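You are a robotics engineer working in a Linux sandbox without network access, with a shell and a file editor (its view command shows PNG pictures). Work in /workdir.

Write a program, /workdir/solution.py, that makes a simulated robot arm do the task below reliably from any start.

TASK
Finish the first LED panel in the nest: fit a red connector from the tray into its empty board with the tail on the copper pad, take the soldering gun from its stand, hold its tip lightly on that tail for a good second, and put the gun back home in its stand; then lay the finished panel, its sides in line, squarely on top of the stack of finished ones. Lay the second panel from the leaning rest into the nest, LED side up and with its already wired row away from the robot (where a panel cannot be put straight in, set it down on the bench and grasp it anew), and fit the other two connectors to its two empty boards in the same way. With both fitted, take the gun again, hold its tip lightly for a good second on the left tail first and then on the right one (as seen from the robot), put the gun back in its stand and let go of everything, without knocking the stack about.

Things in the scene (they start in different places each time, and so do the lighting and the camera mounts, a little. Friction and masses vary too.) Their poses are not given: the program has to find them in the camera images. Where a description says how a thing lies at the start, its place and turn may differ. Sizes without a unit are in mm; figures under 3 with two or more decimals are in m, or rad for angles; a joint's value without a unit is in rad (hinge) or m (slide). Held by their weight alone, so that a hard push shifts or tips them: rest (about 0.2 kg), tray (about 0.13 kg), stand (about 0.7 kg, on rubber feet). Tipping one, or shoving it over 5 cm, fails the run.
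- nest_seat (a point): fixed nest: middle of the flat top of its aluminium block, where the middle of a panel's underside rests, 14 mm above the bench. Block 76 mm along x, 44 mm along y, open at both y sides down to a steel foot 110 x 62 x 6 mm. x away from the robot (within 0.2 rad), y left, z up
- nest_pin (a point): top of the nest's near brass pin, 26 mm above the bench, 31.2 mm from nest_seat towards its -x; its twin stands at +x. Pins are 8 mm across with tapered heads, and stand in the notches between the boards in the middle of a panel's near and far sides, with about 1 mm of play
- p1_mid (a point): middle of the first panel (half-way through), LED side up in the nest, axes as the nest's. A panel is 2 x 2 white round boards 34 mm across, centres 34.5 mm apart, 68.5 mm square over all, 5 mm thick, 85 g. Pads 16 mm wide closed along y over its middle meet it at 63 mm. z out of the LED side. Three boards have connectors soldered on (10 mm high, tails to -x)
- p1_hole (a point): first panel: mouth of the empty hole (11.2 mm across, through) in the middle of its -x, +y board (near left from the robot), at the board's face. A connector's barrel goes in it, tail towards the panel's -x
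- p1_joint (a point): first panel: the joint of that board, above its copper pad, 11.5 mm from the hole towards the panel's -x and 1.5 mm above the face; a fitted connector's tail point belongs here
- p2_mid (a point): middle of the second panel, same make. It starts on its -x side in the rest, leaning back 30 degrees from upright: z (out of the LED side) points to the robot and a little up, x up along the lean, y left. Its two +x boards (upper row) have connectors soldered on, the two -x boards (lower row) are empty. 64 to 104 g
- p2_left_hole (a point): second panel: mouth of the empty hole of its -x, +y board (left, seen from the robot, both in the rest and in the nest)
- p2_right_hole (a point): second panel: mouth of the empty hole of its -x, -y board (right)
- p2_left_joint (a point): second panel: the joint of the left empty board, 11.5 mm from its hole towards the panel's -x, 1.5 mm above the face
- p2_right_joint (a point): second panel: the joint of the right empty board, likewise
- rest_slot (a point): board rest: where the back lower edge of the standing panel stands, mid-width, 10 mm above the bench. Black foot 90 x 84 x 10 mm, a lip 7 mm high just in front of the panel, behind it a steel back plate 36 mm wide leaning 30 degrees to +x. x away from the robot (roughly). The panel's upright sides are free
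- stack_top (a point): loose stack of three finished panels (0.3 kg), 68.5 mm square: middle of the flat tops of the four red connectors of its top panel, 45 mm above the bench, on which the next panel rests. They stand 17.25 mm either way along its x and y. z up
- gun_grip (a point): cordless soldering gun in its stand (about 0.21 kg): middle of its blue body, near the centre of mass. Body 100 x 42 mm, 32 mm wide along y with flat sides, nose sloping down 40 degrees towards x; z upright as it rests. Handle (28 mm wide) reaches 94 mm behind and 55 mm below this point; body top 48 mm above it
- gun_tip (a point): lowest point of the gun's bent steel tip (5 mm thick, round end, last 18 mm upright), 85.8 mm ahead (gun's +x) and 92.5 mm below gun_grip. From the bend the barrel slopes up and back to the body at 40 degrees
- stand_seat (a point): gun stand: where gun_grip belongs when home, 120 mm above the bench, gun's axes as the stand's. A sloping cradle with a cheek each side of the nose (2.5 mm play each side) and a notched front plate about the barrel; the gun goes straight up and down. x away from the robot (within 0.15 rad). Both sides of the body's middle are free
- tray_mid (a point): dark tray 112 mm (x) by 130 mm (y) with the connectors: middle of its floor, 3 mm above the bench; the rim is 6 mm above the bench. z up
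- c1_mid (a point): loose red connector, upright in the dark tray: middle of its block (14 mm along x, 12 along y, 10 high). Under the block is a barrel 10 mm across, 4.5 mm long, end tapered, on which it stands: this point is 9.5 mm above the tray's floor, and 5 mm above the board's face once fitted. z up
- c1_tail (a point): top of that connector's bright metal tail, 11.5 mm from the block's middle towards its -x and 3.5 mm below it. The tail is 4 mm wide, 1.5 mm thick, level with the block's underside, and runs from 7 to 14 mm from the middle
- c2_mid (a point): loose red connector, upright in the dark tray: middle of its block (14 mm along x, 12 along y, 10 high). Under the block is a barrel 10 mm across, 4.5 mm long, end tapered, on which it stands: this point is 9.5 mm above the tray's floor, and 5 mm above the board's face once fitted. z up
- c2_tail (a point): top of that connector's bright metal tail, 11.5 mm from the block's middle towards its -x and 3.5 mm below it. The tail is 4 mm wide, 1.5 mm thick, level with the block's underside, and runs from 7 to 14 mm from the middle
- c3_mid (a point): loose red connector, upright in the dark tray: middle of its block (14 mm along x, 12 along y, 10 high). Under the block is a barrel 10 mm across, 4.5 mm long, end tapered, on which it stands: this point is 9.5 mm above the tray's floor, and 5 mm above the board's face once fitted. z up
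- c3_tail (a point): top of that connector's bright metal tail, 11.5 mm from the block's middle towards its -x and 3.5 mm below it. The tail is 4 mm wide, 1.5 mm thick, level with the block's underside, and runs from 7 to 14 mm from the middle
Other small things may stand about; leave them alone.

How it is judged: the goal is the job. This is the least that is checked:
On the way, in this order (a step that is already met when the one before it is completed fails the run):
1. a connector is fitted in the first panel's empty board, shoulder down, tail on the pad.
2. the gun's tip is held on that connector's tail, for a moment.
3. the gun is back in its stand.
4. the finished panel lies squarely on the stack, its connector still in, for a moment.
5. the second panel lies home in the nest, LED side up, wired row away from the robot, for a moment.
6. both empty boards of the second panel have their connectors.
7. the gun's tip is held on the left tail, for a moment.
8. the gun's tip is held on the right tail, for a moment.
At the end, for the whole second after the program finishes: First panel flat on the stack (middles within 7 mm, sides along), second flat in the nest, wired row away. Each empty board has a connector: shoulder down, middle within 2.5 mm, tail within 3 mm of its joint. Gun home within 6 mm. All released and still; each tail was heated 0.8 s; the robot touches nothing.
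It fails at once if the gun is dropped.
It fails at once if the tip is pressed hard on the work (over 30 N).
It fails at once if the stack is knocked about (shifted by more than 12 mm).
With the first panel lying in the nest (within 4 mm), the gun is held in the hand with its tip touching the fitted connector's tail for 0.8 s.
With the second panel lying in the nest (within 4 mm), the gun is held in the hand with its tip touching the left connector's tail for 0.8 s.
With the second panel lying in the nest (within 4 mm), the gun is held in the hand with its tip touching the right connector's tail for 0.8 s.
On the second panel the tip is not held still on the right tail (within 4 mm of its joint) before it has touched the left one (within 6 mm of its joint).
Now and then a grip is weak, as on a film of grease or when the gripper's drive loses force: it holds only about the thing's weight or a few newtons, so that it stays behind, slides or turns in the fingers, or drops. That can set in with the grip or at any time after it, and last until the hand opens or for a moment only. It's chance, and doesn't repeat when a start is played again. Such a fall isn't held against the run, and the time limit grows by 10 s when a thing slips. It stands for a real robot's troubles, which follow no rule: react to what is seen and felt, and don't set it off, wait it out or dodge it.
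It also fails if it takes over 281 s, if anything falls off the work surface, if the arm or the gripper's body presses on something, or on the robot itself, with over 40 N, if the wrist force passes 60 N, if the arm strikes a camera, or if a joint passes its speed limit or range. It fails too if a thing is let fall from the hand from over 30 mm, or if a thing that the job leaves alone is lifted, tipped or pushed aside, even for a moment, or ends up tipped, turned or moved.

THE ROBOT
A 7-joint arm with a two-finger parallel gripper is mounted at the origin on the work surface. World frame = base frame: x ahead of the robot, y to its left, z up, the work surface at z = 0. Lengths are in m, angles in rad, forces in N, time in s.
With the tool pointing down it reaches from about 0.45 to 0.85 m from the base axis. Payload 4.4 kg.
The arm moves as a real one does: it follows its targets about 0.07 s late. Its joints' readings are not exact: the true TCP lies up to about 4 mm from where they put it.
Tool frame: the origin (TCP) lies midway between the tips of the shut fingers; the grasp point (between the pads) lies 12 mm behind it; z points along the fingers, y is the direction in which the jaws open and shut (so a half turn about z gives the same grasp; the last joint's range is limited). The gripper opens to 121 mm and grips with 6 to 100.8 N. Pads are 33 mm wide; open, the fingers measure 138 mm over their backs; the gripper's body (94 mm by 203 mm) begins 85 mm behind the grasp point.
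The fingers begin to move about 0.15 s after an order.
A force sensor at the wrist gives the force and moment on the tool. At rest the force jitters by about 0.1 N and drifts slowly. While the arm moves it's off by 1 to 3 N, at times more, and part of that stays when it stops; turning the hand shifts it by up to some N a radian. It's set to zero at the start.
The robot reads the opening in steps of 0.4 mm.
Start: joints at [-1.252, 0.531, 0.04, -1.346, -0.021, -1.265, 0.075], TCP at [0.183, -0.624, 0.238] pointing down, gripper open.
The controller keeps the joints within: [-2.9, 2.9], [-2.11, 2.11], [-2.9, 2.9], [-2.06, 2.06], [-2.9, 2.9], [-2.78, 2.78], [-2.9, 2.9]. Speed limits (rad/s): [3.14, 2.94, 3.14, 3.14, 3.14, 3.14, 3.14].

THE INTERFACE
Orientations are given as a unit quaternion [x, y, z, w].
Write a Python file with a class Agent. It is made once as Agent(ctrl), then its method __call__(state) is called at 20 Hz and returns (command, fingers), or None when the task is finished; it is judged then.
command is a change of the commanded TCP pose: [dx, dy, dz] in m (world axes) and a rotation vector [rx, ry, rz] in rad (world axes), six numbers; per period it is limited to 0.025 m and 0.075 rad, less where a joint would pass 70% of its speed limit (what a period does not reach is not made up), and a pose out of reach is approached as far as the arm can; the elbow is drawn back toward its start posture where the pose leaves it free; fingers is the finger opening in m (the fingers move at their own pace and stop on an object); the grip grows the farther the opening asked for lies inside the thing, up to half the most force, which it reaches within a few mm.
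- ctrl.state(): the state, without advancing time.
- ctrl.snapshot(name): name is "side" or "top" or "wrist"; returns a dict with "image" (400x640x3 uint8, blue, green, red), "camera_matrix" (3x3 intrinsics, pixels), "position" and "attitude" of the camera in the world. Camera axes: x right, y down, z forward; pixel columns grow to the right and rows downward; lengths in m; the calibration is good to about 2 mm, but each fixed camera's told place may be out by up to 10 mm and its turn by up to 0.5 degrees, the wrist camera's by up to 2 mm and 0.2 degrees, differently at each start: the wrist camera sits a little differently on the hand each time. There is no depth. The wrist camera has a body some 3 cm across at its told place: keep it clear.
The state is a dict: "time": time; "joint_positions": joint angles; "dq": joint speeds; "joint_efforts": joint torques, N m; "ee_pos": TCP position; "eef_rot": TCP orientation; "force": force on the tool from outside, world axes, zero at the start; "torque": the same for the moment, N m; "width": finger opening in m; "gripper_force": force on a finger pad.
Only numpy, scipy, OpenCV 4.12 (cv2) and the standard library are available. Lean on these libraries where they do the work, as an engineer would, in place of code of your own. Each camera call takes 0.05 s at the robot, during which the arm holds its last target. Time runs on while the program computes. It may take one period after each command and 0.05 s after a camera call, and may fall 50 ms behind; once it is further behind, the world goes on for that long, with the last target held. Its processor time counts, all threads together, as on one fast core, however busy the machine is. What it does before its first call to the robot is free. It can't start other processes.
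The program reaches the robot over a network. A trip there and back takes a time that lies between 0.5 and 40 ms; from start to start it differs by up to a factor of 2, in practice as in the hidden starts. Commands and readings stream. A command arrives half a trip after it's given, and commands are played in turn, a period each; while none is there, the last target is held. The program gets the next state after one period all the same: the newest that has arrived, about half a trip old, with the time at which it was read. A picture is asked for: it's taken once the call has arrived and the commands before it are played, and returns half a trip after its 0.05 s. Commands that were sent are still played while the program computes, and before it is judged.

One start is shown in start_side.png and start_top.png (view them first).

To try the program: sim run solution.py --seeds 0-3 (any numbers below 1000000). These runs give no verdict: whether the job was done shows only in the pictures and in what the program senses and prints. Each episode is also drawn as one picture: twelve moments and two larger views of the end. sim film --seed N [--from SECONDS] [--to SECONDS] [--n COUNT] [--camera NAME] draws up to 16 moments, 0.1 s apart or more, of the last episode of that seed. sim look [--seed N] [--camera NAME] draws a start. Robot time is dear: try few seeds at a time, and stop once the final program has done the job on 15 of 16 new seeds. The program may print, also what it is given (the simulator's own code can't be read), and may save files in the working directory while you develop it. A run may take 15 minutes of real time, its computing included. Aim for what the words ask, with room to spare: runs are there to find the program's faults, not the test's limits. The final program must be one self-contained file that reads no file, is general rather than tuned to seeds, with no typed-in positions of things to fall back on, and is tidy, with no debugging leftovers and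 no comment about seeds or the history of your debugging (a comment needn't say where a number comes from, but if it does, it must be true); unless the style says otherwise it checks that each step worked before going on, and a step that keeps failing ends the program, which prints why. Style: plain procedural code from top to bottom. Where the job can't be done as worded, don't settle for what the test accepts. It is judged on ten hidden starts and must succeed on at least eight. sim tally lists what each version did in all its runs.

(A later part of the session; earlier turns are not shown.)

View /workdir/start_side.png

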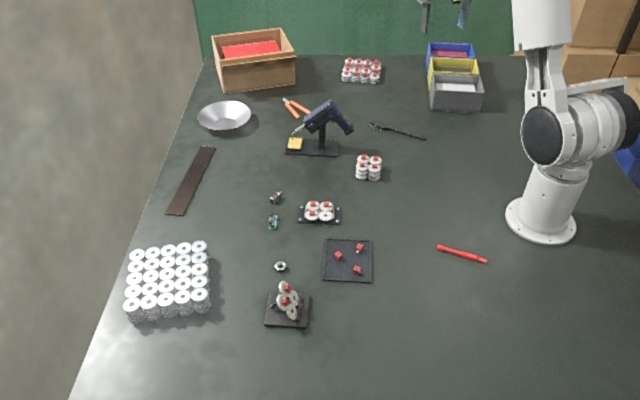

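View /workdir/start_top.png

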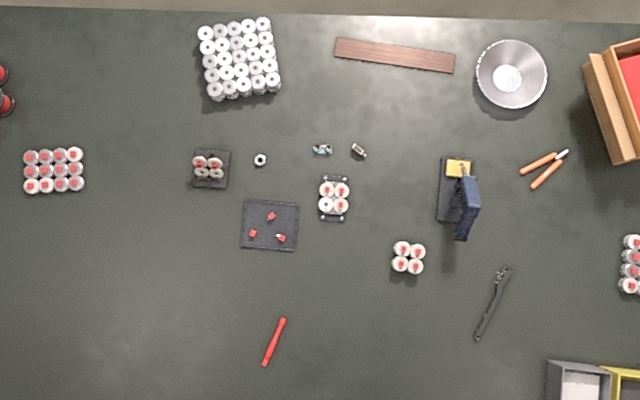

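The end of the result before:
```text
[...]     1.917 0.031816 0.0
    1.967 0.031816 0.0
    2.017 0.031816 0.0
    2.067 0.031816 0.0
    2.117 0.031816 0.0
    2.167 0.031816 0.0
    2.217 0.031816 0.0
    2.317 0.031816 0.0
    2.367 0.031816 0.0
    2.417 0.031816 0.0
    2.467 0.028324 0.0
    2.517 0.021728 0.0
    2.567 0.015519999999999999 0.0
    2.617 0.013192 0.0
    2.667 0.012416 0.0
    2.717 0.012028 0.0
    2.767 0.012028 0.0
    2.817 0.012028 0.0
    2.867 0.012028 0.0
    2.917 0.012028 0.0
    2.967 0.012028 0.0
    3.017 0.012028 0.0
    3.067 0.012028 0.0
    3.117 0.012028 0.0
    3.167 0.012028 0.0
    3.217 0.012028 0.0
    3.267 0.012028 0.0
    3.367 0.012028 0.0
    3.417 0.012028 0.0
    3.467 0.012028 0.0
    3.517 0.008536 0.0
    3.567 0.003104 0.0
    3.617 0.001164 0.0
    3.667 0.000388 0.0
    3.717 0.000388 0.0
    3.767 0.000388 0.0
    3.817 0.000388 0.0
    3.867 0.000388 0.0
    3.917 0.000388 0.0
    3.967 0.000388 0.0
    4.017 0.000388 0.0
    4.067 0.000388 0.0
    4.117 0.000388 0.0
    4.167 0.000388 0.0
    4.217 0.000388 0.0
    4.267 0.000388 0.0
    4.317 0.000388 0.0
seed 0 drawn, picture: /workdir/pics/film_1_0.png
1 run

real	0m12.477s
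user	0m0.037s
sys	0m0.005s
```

```bash
cd /workdir; cat > p1.py <<'E'
import numpy as np, cv2, pickle
from scipy.spatial.transform import Rotation as R
np.set_printoptions(precision=4,suppress=True,linewidth=200)
DOWN=R.from_euler('x',np.pi)
def att(yaw=0,tilt=0): return R.from_euler('z',yaw)*R.from_euler('y',-tilt)*DOWN
class Agent:
    def __init__(s,ctrl):
        s.c=ctrl; s.g=s.run(); s.log=[]; s.w=0.121; s.shots={}
    def __call__(s,st):
        s.st=st; s.log.append(st)
        return next(s.g,None)
    def move(s,p,r,v=0.3):
        p=np.array(p,float); d=p-s.p; a=(r*s.r.inv()).as_rotvec()
        n=int(max(np.linalg.norm(d)/v*1.5,np.linalg.norm(a)/1.0*1.5,0.6)/0.05)
        u=np.linspace(0,1,n+1); u=3*u*u-2*u**3
        for k in np.diff(u): yield np.r_[d*k,a*k],s.w
        s.p,s.r=p,r
        e=[]
        for i in range(10):
            yield np.zeros(6),s.w
            e.append(np.linalg.norm(s.st['ee_pos']-p)*1000)
        print(np.round(e,2),(s.st['ee_pos']-p)*1000,(R.from_quat(s.st['eef_rot'])*r.inv()).as_rotvec(),s.st['joint_positions'],s.st['force'])
    def snap(s,tag,n='wrist'):
        a=s.c.snapshot(n); a['st']=s.c.state(); s.shots[tag]=a
        if n=='wrist':
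            Rt=R.from_quat(a['st']['eef_rot'])
            print(tag,Rt.inv().apply(a['position']-a['st']['ee_pos'])*1000,(Rt.inv()*R.from_quat(a['attitude'])).as_rotvec())
    def run(s):
        s.p=s.st['ee_pos'].copy(); s.r=R.from_quat(s.st['eef_rot'])
        s.snap('top','top'); s.snap('side','side')
        yield from s.move([0.55,-0.29,0.24],att()); s.snap('gun')
        yield from s.move([0.52,-0.29,0.19],att()); s.snap('gun2')
        yield from s.move([0.52,-0.17,0.19],att()); s.snap('gun3')
        yield from s.move([0.45,-0.16,0.07],att()); s.snap('stack')
        yield from s.move([0.55,0.0,0.045],att()); s.snap('nest')
        yield from s.move([0.55,0.0,0.045],att(1.5)); s.snap('nest2');s.snap('s1','side')
        yield from s.move([0.48,0.15,0.04],att()); s.snap('tray')
        yield from s.move([0.58,0.28,0.10],att()); s.snap('rest')
        yield from s.move([0.60,0.28,0.09],att(0,0.6)); s.snap('rest2');s.snap('s2','side')
        s.w=0.02
        yield from s.move([0.5,0.55,0.5],att(0,0)); s.snap('s3','side')
        yield from s.move([0.5,0.55,0.5],att(1.57,0)); s.snap('s4','side')
        pickle.dump((s.shots,s.log),open('d/p1.pkl','wb'))
E
time sim run p1.py --seeds 0; python3 -c "
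import pickle,cv2,numpy as np
s,l=pickle.load(open('d/p1.pkl','rb'))
g=lambda *a:np.hstack([s[k]['image'] for k in a])
cv2.imwrite('m.png',np.vstack([g('gun2','gun3'),g('stack','nest'),g('tray','rest'),g('rest2','s2'),g('s3','s4')]))
"
```

View /workdir/m.png

```text
seed 0: ran (23.8 s)
  peaks (forces smoothed over 0.04 s; joint_speed as a share of its limit): {'wrist_N': 3.71, 'joint_speed': 0.73}
  printed:
    [0.46 0.37 0.73 1.13 1.37 1.26 1.19 1.03 0.86 0.73] [-0.2352 -0.6126  0.326 ] [-0.0002 -0.0005 -0.0003] [-0.582   0.4485  0.2381 -1.4745 -0.1087 -1.231  -0.3301] [-4.7533 -2.3025 -0.1507]
    gun [  65.6404  -15.9885 -210.3519] [-0.1595 -0.1591  1.5649]
    [1.15 1.04 0.78 0.36 0.31 0.35 0.36 0.36 0.4  0.39] [ 0.0505 -0.2551  0.2902] [-0.0001 -0.0008  0.0002] [-0.5413  0.4528  0.1401 -1.6036 -0.0687 -1.0892 -0.3836] [-5.1516 -2.5256 -0.1577]
    gun2 [  65.7143  -16.1189 -210.389 ] [-0.1594 -0.159   1.5647]
    [2.79 3.13 1.54 0.46 1.47 1.91 1.92 1.74 1.51 1.3 ] [-0.2223 -1.282   0.0896] [-0.0002 -0.0008 -0.0018] [-0.3155  0.379   0.0911 -1.725  -0.039  -1.0386 -0.2093] [-4.9625 -2.7969  0.014 ]
    gun3 [  65.6144  -15.8637 -210.2885] [-0.1596 -0.1592  1.5652]
    [1.61 1.84 1.18 0.28 0.37 0.68 0.79 0.95 1.08 1.19] [ 0.5215 -0.5308  0.9301] [-0.0005 -0.0025 -0.    ] [-0.2496  0.4473 -0.0173 -2.0119  0.0121 -0.6798 -0.2746] [-5.077  -2.3145 -0.1406]
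    stack [  65.6712  -16.0469 -210.3628] [-0.1595 -0.1591  1.5649]
    [1.08 1.35 0.98 0.35 0.22 0.62 0.86 1.16 1.35 1.51] [-0.0126 -1.4254  0.4999] [-0.0003 -0.0011 -0.0017] [ 0.0812  0.5837 -0.0203 -1.8396  0.0164 -0.7174  0.0536] [-4.7787 -2.2055 -0.2033]
    nest [  65.6657  -15.9621 -210.2721] [-0.1597 -0.1591  1.565 ]
    [0.65 0.84 0.99 0.95 0.84 0.77 0.67 0.55 0.49 0.45] [-0.0435 -0.3268  0.3047] [0.0006 0.     0.0002] [-0.0711  0.5496  0.1943 -1.8948 -0.1541 -0.7115 -1.2879] [-3.3066 -8.417   0.1068]
    nest2 [  65.7086  -16.0546 -210.3784] [-0.1595 -0.159   1.5648]
    [0.3  0.26 0.32 0.27 0.31 0.35 0.51 0.64 0.77 0.76] [ 0.2422 -0.6884  0.2173] [-0.0004 -0.001  -0.0012] [ 0.5806  0.6021 -0.2891 -1.8983  0.2597 -0.6766  0.1372] [-5.3281 -2.3642 -0.079 ]
    tray [  65.6527  -15.947  -210.374 ] [-0.1596 -0.159   1.5652]
    [1.11 1.15 0.47 0.34 0.84 1.1  1.08 0.96 0.82 0.76] [-0.1352 -0.6519  0.3737] [-0.0004 -0.0003 -0.0003] [ 0.6149  0.6854 -0.1774 -1.4857  0.1341 -0.9824  0.4026] [-5.0421 -2.4232 -0.2718]
    rest [  65.6745  -15.9745 -210.3642] [-0.1597 -0.159   1.5652]
    [2.9  3.01 2.18 1.07 0.59 0.83 0.92 0.91 0.97 1.01] [ 0.3958 -0.2797  0.8917] [ 0.0024 -0.0011 -0.0007] [ 1.1187  0.7376 -0.6064 -1.9596  0.0483 -0.0705  0.694 ] [-4.5659 -2.5905 -2.1086]
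    rest2 [  65.6036  -16.177  -210.4258] [-0.1594 -0.1594  1.5648]
    [23.6  23.19 23.72 24.55 25.18 25.55 25.73 25.83 25.86 25.88] [  4.2346 -12.4976 -22.2579] [-0.0096 -0.0224  0.009 ] [ 0.7442  0.7728  0.8328 -0.2598 -0.7096 -2.174   0.9524] [-5.0025 -2.2871 -0.2209]
    [25.38 25.47 25.55 25.58 25.52 25.6  25.54 25.54 25.53 25.53] [  4.3867 -12.5609 -21.7881] [ 0.0228 -0.0088  0.0091] [ 0.7246  0.7409  0.707  -0.3269 -0.5386 -2.1103 -0.6018] [-3.0662 -8.265  -0.1426]
seed 0 drawn, picture: /workdir/pics/film_2_0.png
1 run

real	0m32.992s
user	0m0.033s
sys	0m0.028s
```

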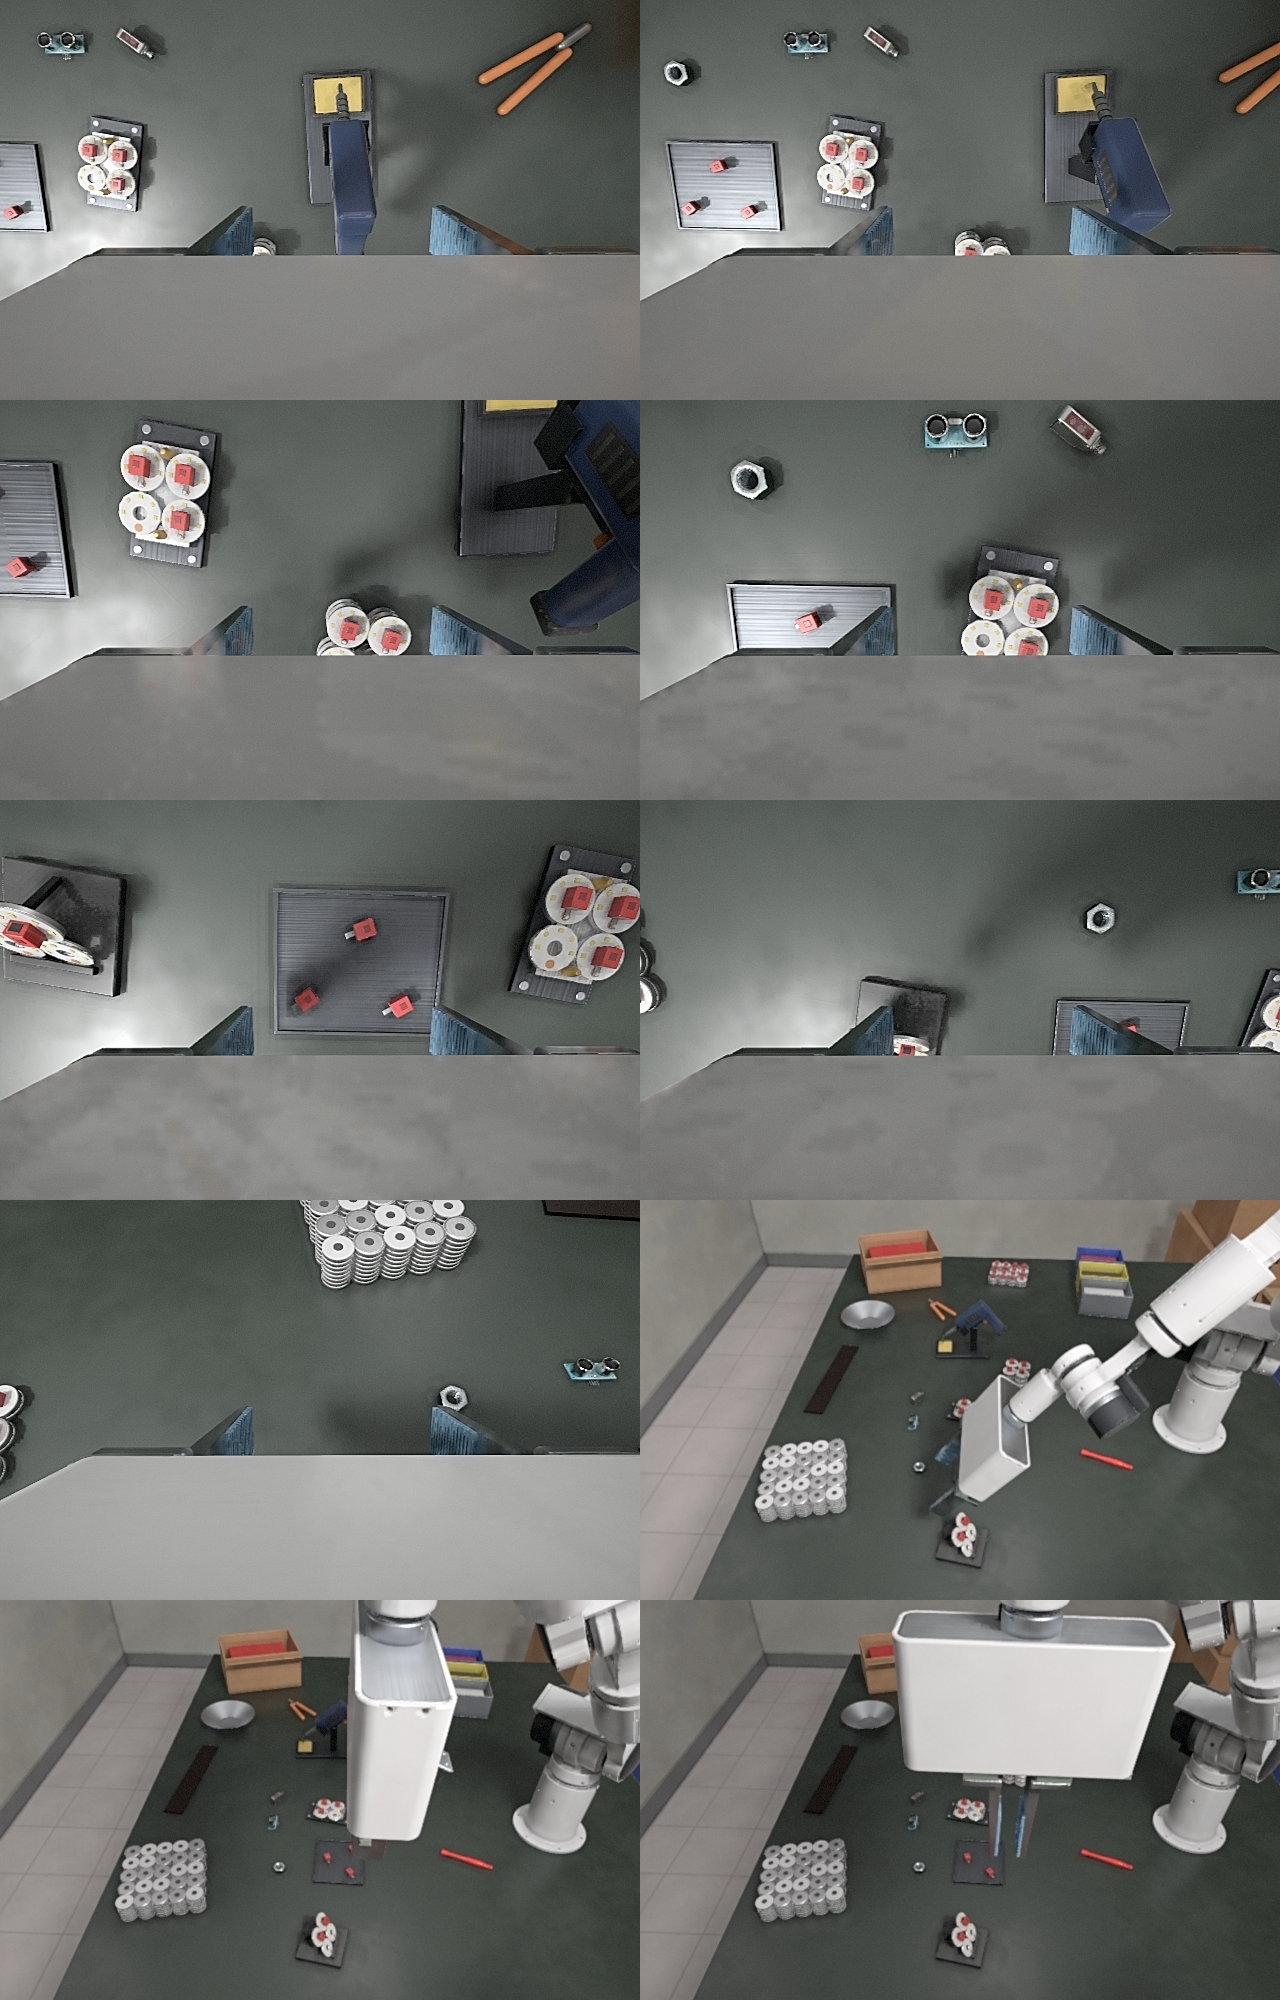

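```bash
cd /workdir; cat > z.py <<'E'
import pickle,cv2,numpy as np
def crop(im,x,y,w=128,h=128,k=4): 
    return cv2.resize(cv2.getRectSubPix(im,(w,h),(x+.5,y+.5)),None,fx=k,fy=k,interpolation=cv2.INTER_CUBIC)
def grid(ims,n):
    ims=list(ims)
    while len(ims)%n: ims.append(ims[0]*0)
    return np.vstack([np.hstack(ims[i:i+n]) for i in range(0,len(ims),n)])
E
python3 -c "
from z import *
s,l=pickle.load(open('d/p1.pkl','rb'))
I=lambda k:s[k]['image']
cv2.imwrite('m.png',grid([crop(I('tray'),576,125),crop(I('tray'),355,170),crop(I('nest'),375,205),crop(I('gun2'),345,125),crop(I('gun2'),345,200),crop(I('s4'),370,215),crop(cv2.imread('d/w12.png'),342,220),crop(cv2.imread('d/w0.png'),342,220),crop(I('side'),322,125)],3))
"
cat > kin.py <<'E'
import pickle,numpy as np
from scipy.spatial.transform import Rotation as R
from scipy.optimize import least_squares
import itertools
np.set_printoptions(precision=4,suppress=True,linewidth=200)
s,l=pickle.load(open('d/p1.pkl','rb'))
Q=np.array([a['joint_positions'] for a in l]);P=np.array([a['ee_pos'] for a in l]);O=R.from_quat([a['eef_rot'] for a in l])
best=[]
for sg in itertools.product([1,-1],repeat=7):
    r=R.identity(len(Q));Rs=[]
    for i in range(7):
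        r=r*R.from_rotvec(np.outer(Q[:,i]*sg[i],[0,1,0] if i%2 else [0,0,1]));Rs.append(r.as_matrix())
    t=r.inv()*O; e=(t*t.mean().inv()).magnitude().max()
    if e<0.05:
        A=np.concatenate([Rs[k][:,:,[0,2]] for k in (0,1,2,3,5)],2).reshape(len(Q)*3,-1)
        x=np.linalg.lstsq(A,P.ravel(),rcond=1e-6)[0]
        print(sg,e,t.mean().as_rotvec(),x,np.abs(A@x-P.ravel()).max())
E
python3 kin.py
```

View /workdir/m.png

```text
(1, 1, 1, -1, 1, -1, 1) 6.357217192067584e-16 [ 0.     -0.      3.1416] [-0.1006  0.5217  0.1987  0.2143 -0.1029  0.2143  0.0491  0.3964 -0.0961  0.4492] 0.0663865188052839
```

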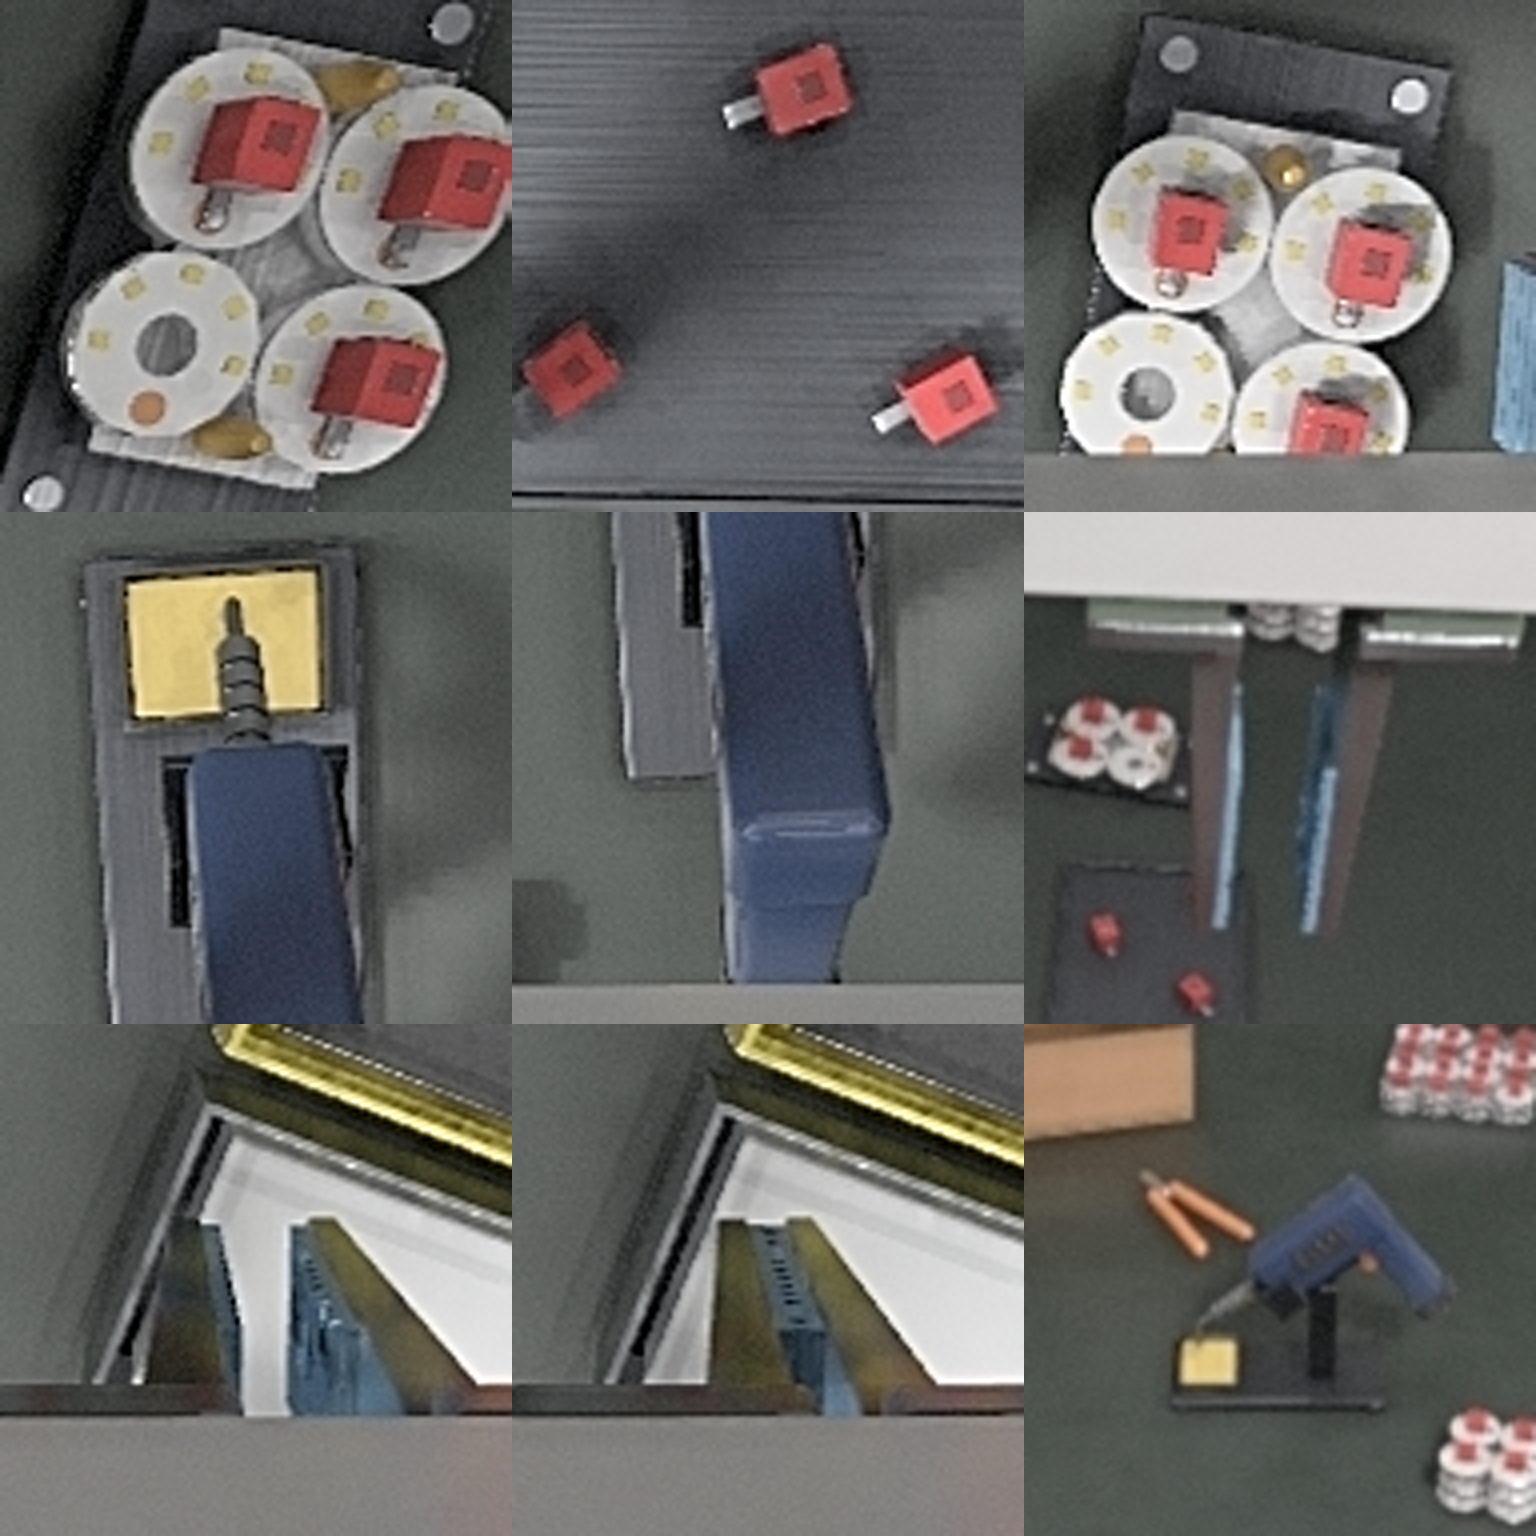

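```bash
cd /workdir; cat > kin.py <<'E'
import pickle,numpy as np
from scipy.spatial.transform import Rotation as R
np.set_printoptions(precision=4,suppress=True,linewidth=200)
s,l=pickle.load(open('d/p1.pkl','rb'))
Q=np.array([a['joint_positions'] for a in l]);P=np.array([a['ee_pos'] for a in l])
sg=(1, 1, 1, -1, 1, -1, 1)
r=R.identity(len(Q));Rs=[]
for i in range(7):
    r=r*R.from_rotvec(np.outer(Q[:,i]*sg[i],[0,1,0] if i%2 else [0,0,1]));Rs.append(r.as_matrix())
A=np.concatenate(Rs,2).reshape(len(Q)*3,-1)
x=np.linalg.lstsq(A,P.ravel(),rcond=1e-6)[0]
print(x.reshape(-1,3),np.abs(A@x-P.ravel()).max())
for a in l[60:135]: print(round(a['time'],2),a['ee_pos']*1000,a['force'],a['torque'],a['joint_positions'][[0,2]])
E
python3 kin.py
```

```text
[[ 0.      0.0413  0.287 ]
 [ 0.      0.0413  0.2605]
 [-0.     -0.0352  0.2605]
 [ 0.     -0.0352  0.2   ]
 [-0.     -0.0252  0.2   ]
 [ 0.     -0.0252  0.1879]
 [ 0.      0.      0.1879]] 1.2212453270876722e-15
3.16 [ 549.6538 -290.5532  240.1841] [-5.1408 -2.3414 -0.7069] [-0.0587  0.1795  0.0333] [-0.5781  0.2324]
3.21 [ 549.6715 -290.4934  239.6383] [-4.4377 -2.6666  1.1936] [-0.0585  0.0984  0.0401] [-0.5763  0.2295]
3.26 [ 548.891  -290.506   237.0883] [-3.2464 -2.2199  1.8561] [-0.0604  0.0542  0.0391] [-0.5742  0.2247]
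3.31 [ 546.3388 -290.5091  232.4066] [-3.2734 -3.3861  0.6702] [-0.0647  0.087   0.0412] [-0.5724  0.2183]
3.36 [ 542.4687 -290.44    226.2326] [-4.7974 -3.6351 -0.1584] [-0.0657  0.1414  0.0449] [-0.5709  0.2111]
3.41 [ 538.0743 -290.3965  219.5117] [-6.1052 -2.7086  0.6719] [-0.0565  0.169   0.0427] [-0.5695  0.2037]
3.46 [ 533.6884 -290.4337  212.6601] [-5.0834 -2.0536  0.2564] [-0.0515  0.1815  0.0395] [-0.5683  0.1962]
3.51 [ 529.4259 -290.4398  206.005 ] [-4.4759 -1.8024 -1.5984] [-0.0591  0.1796  0.0406] [-0.5672  0.1891]
3.56 [ 525.5003 -290.4077  200.0534] [-4.7694 -3.7831 -1.6206] [-0.0621  0.1968  0.0422] [-0.5659  0.1823]
3.61 [ 522.2771 -290.4195  195.2415] [-5.8531 -1.9523 -2.7993] [-0.07    0.2334  0.045 ] [-0.5645  0.1763]
3.66 [ 520.0519 -290.4553  191.9247] [-6.383  -2.6941 -2.0259] [-0.0661  0.2438  0.0398] [-0.5628  0.1711]
3.71 [ 519.0222 -290.4901  190.3637] [-5.8921 -2.6753 -1.2073] [-0.0681  0.2397  0.0417] [-0.5608  0.1669]
3.76 [ 519.1003 -290.5174  190.0651] [-5.185  -2.3901 -0.1711] [-0.0711  0.182   0.0412] [-0.5585  0.1636]
3.81 [ 519.2741 -290.2943  190.0166] [-4.992  -2.4147 -0.5435] [-0.0605  0.1682  0.0384] [-0.5562  0.1607]
3.86 [ 519.6899 -290.0949  190.1657] [-4.9691 -2.3466 -0.1575] [-0.0593  0.1519  0.0447] [-0.5538  0.1579]
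3.91 [ 519.9103 -290.0915  190.279 ] [-4.8086 -2.2879 -0.338 ] [-0.0644  0.1611  0.0373] [-0.5516  0.155 ]
3.96 [ 520.0191 -290.0883  190.3341] [-5.1098 -2.283  -0.1686] [-0.0599  0.163   0.0437] [-0.5493  0.1519]
4.01 [ 520.0405 -290.1593  190.3174] [-5.1267 -2.1588 -0.1348] [-0.0578  0.166   0.0416] [-0.5472  0.1489]
4.06 [ 520.0626 -290.1916  190.2964] [-5.1494 -2.2787  0.0151] [-0.0619  0.1687  0.0434] [-0.5452  0.1459]
4.11 [ 520.1067 -290.2047  190.3243] [-5.1253 -2.234  -0.1092] [-0.0613  0.1648  0.0454] [-0.5432  0.143 ]
4.16 [ 520.0505 -290.2551  190.2902] [-5.1516 -2.5256 -0.1577] [-0.0631  0.1615  0.0412] [-0.5413  0.1401]
4.27 [ 520.0505 -290.2426  190.2472] [-5.6239 -3.3579 -0.0375] [-0.137   0.2319  0.0353] [-0.5383  0.136 ]
4.32 [ 520.3865 -288.7147  190.0345] [-4.7628 -5.1108  0.0816] [-0.3384  0.1511  0.043 ] [-0.5342  0.134 ]
4.37 [ 520.1253 -283.383   189.409 ] [-6.0616 -5.5611 -1.0354] [-0.4155  0.1596  0.0396] [-0.5243  0.1309]
4.42 [ 519.5617 -273.3452  188.9185] [-6.9644 -4.4365 -0.2755] [-0.307   0.1897  0.0422] [-0.5077  0.128 ]
4.47 [ 519.4454 -259.6416  188.9087] [-5.2731 -2.4113 -1.8058] [-0.2247  0.1843  0.0385] [-0.4856  0.1257]
4.52 [ 519.5635 -243.837   189.1816] [-4.6878 -2.9272 -1.2145] [-0.1382  0.1788  0.0374] [-0.46    0.1239]
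4.57 [ 519.9247 -226.9007  189.6521] [-3.9183 -1.6797 -1.1517] [-0.054   0.1586  0.0395] [-0.4324  0.1229]
4.62 [ 520.2422 -210.2524  190.1021] [-4.7948 -2.0771 -0.0074] [0.0347 0.1691 0.0394] [-0.4046  0.1221]
4.67 [ 520.5633 -194.8838  190.5092] [-4.7998 -2.416  -0.9206] [0.1127 0.1685 0.0386] [-0.3787  0.1215]
4.72 [ 520.8385 -181.9315  190.7665] [-5.5237 -0.8721  0.2258] [0.1801 0.1573 0.0401] [-0.3563  0.1209]
4.77 [ 521.0895 -172.5178  191.0181] [-6.1414 -0.6309  0.2813] [0.2656 0.1644 0.0411] [-0.3395  0.1198]
4.82 [ 521.2646 -167.7608  191.0944] [-4.9176  0.5357 -0.3142] [0.2417 0.149  0.0478] [-0.3297  0.1179]
4.87 [ 521.1967 -167.3031  191.0448] [-4.46   -1.4178  0.2553] [0.0616 0.1221 0.041 ] [-0.3261  0.1146]
4.92 [ 520.4414 -168.6967  190.6991] [-4.8086 -2.2178  0.092 ] [-0.0481  0.1643  0.0422] [-0.3253  0.1107]
4.97 [ 519.7005 -170.1981  190.2881] [-5.1584 -2.6429 -0.0937] [-0.0999  0.194   0.0415] [-0.325   0.1068]
5.02 [ 519.3052 -171.2935  190.032 ] [-5.1142 -3.005  -0.5082] [-0.1056  0.1855  0.0446] [-0.3245  0.1034]
5.07 [ 519.2166 -171.7398  189.9204] [-5.0895 -2.8072 -0.5834] [-0.0873  0.1714  0.0413] [-0.3233  0.1007]
5.12 [ 519.319  -171.795   189.8872] [-5.3296 -2.4855 -0.2731] [-0.0792  0.162   0.0391] [-0.3217  0.0982]
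5.17 [ 519.4686 -171.6559  189.9566] [-5.3789 -2.9368 -0.4096] [-0.0705  0.1612  0.0371] [-0.3197  0.0958]
5.22 [ 519.641  -171.4681  190.0223] [-4.988  -2.7456  0.0514] [-0.0636  0.1701  0.0396] [-0.3177  0.0935]
5.27 [ 519.7777 -171.282   190.0896] [-4.9625 -2.7969  0.014 ] [-0.0663  0.1711  0.0406] [-0.3155  0.0911]
5.37 [ 519.8878 -170.9926  190.0792] [-5.2257 -2.4159  0.4863] [-0.0646  0.177   0.0375] [-0.3123  0.0876]
5.42 [ 519.9504 -170.8232  188.8979] [-4.1756 -2.1284  1.3777] [-0.0784  0.0493  0.0394] [-0.3106  0.0856]
5.47 [ 518.2953 -170.4782  184.6044] [-4.1184 -2.8022  2.407 ] [-0.0712  0.0083  0.0414] [-0.3082  0.0817]
5.52 [ 513.9739 -169.7731  177.0127] [-4.9573 -3.7263  3.503 ] [-0.0796  0.0472  0.0397] [-0.3051  0.0763]
5.57 [ 507.7681 -168.8981  166.7231] [-5.1587 -3.5492  2.5523] [-0.069   0.0953  0.0399] [-0.3019  0.0699]
5.62 [ 500.397  -167.804   154.5348] [-5.3717 -1.496   1.144 ] [-0.0685  0.1286  0.0393] [-0.2984  0.0629]
5.67 [ 492.29   -166.6229  141.2056] [-3.2351 -2.1359  1.6164] [-0.0584  0.1318  0.0346] [-0.2949  0.0557]
5.72 [ 483.9    -165.4149  127.3428] [-4.389  -4.7807  1.5094] [-0.0569  0.1622  0.0348] [-0.2916  0.0487]
5.77 [ 475.5796 -164.2498  113.6242] [-4.1142 -3.6478  0.0242] [-0.0553  0.2022  0.0458] [-0.2884  0.0417]
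5.82 [ 467.7946 -163.056   100.7389] [-5.5281 -3.6225 -0.3563] [-0.0454  0.2338  0.0397] [-0.2847  0.0344]
5.87 [ 460.7889 -161.9616   89.249 ] [-5.3865 -3.9403 -1.2739] [-0.045   0.2336  0.0446] [-0.28    0.0261]
5.92 [ 454.9726 -161.0607   79.883 ] [-5.4396 -2.9767 -0.8517] [-0.0552  0.2706  0.0433] [-0.274   0.0163]
5.97 [ 450.7501 -160.5092   73.1844] [-4.9614 -2.1518 -0.7357] [-0.0407  0.2933  0.0338] [-0.2674  0.0062]
6.02 [ 448.4642 -160.3946   69.7425] [-6.5209 -1.7529 -1.8948] [-0.0474  0.2968  0.037 ] [-0.2623 -0.0014]
6.07 [ 448.4788 -160.5017   69.0992] [-5.1229 -2.0377 -0.5176] [-0.08    0.1579  0.0375] [-0.2595 -0.005 ]
6.12 [ 449.0789 -160.3497   69.3596] [-5.3199 -1.845  -0.4312] [-0.056   0.171   0.0432] [-0.2579 -0.0064]
6.17 [ 449.8806 -160.1779   69.8206] [-5.1916 -2.2074  0.0709] [-0.0462  0.1474  0.0373] [-0.2566 -0.0074]
6.22 [ 450.3176 -160.0869   70.1788] [-4.8431 -2.7348  0.0766] [-0.0566  0.1367  0.0413] [-0.2554 -0.0087]
6.27 [ 450.4921 -160.2021   70.4215] [-5.089  -2.5052 -0.2507] [-0.0625  0.1493  0.0376] [-0.2543 -0.0104]
6.32 [ 450.4661 -160.2974   70.5637] [-5.1143 -2.4315 -0.2018] [-0.0601  0.1644  0.0396] [-0.2532 -0.0121]
6.37 [ 450.4926 -160.4093   70.7039] [-5.022  -2.3546 -0.3318] [-0.062   0.1625  0.0388] [-0.252  -0.0139]
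6.42 [ 450.4845 -160.4989   70.8255] [-5.13   -2.1897 -0.4012] [-0.0616  0.1627  0.042 ] [-0.2508 -0.0156]
6.47 [ 450.5215 -160.5308   70.9301] [-5.077  -2.3145 -0.1406] [-0.063   0.168   0.0376] [-0.2496 -0.0173]
6.57 [ 450.5522 -160.417    70.7976] [-5.5919 -3.1252 -0.3171] [-0.1125  0.1988  0.0434] [-0.2476 -0.0195]
6.62 [ 451.0489 -159.626    70.6091] [-5.9812 -3.3563 -0.0411] [-0.1759  0.2505  0.0386] [-0.2447 -0.0206]
6.67 [ 452.6254 -157.1021   70.166 ] [-4.9115 -4.0543  0.0187] [-0.2173  0.2617  0.0394] [-0.2376 -0.0219]
6.72 [ 455.7299 -152.1625   69.3587] [-5.0104 -4.6796  1.184 ] [-0.2215  0.2655  0.0414] [-0.2253 -0.0227]
6.77 [ 460.2096 -145.0322   68.2077] [-5.9813 -4.1304 -0.6033] [-0.1937  0.2443  0.035 ] [-0.2085 -0.023 ]
6.82 [ 465.7658 -136.1636   66.7727] [-5.3258 -4.0597 -0.3299] [-0.1556  0.2267  0.0384] [-0.1882 -0.023 ]
6.87 [ 472.1367 -126.0719   65.1416] [-5.2219 -3.0062  2.0518] [-0.1226  0.2264  0.043 ] [-0.1653 -0.0229]
6.92 [ 479.3539 -115.0713   63.3814] [-7.2308 -2.7305  1.4737] [-0.1269  0.1984  0.0317] [-0.1406 -0.0229]
6.97 [ 486.9724 -103.1225   61.5393] [-5.1425 -2.982   0.4344] [-0.114   0.1925  0.0384] [-0.1148 -0.0226]
7.02 [494.8059 -90.4595  59.5786] [-5.4796 -2.9422  0.7704] [-0.088   0.17    0.0383] [-0.0887 -0.0217]
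```

```bash
cd /workdir; mkdir -p tops; time (for s in $(seq 0 35); do f=$(sim look --seed $s --camera top | awk '{print $2}'); cp $f tops/$s.png; done); python3 -c "
from z import *
cv2.imwrite('m.png',grid([cv2.imread(f'tops/{i}.png')[115:305,150:530] for i in range(36)],4))
"
```

View /workdir/m.png

```text

real	1m12.187s
user	0m1.122s
sys	0m0.354s
```

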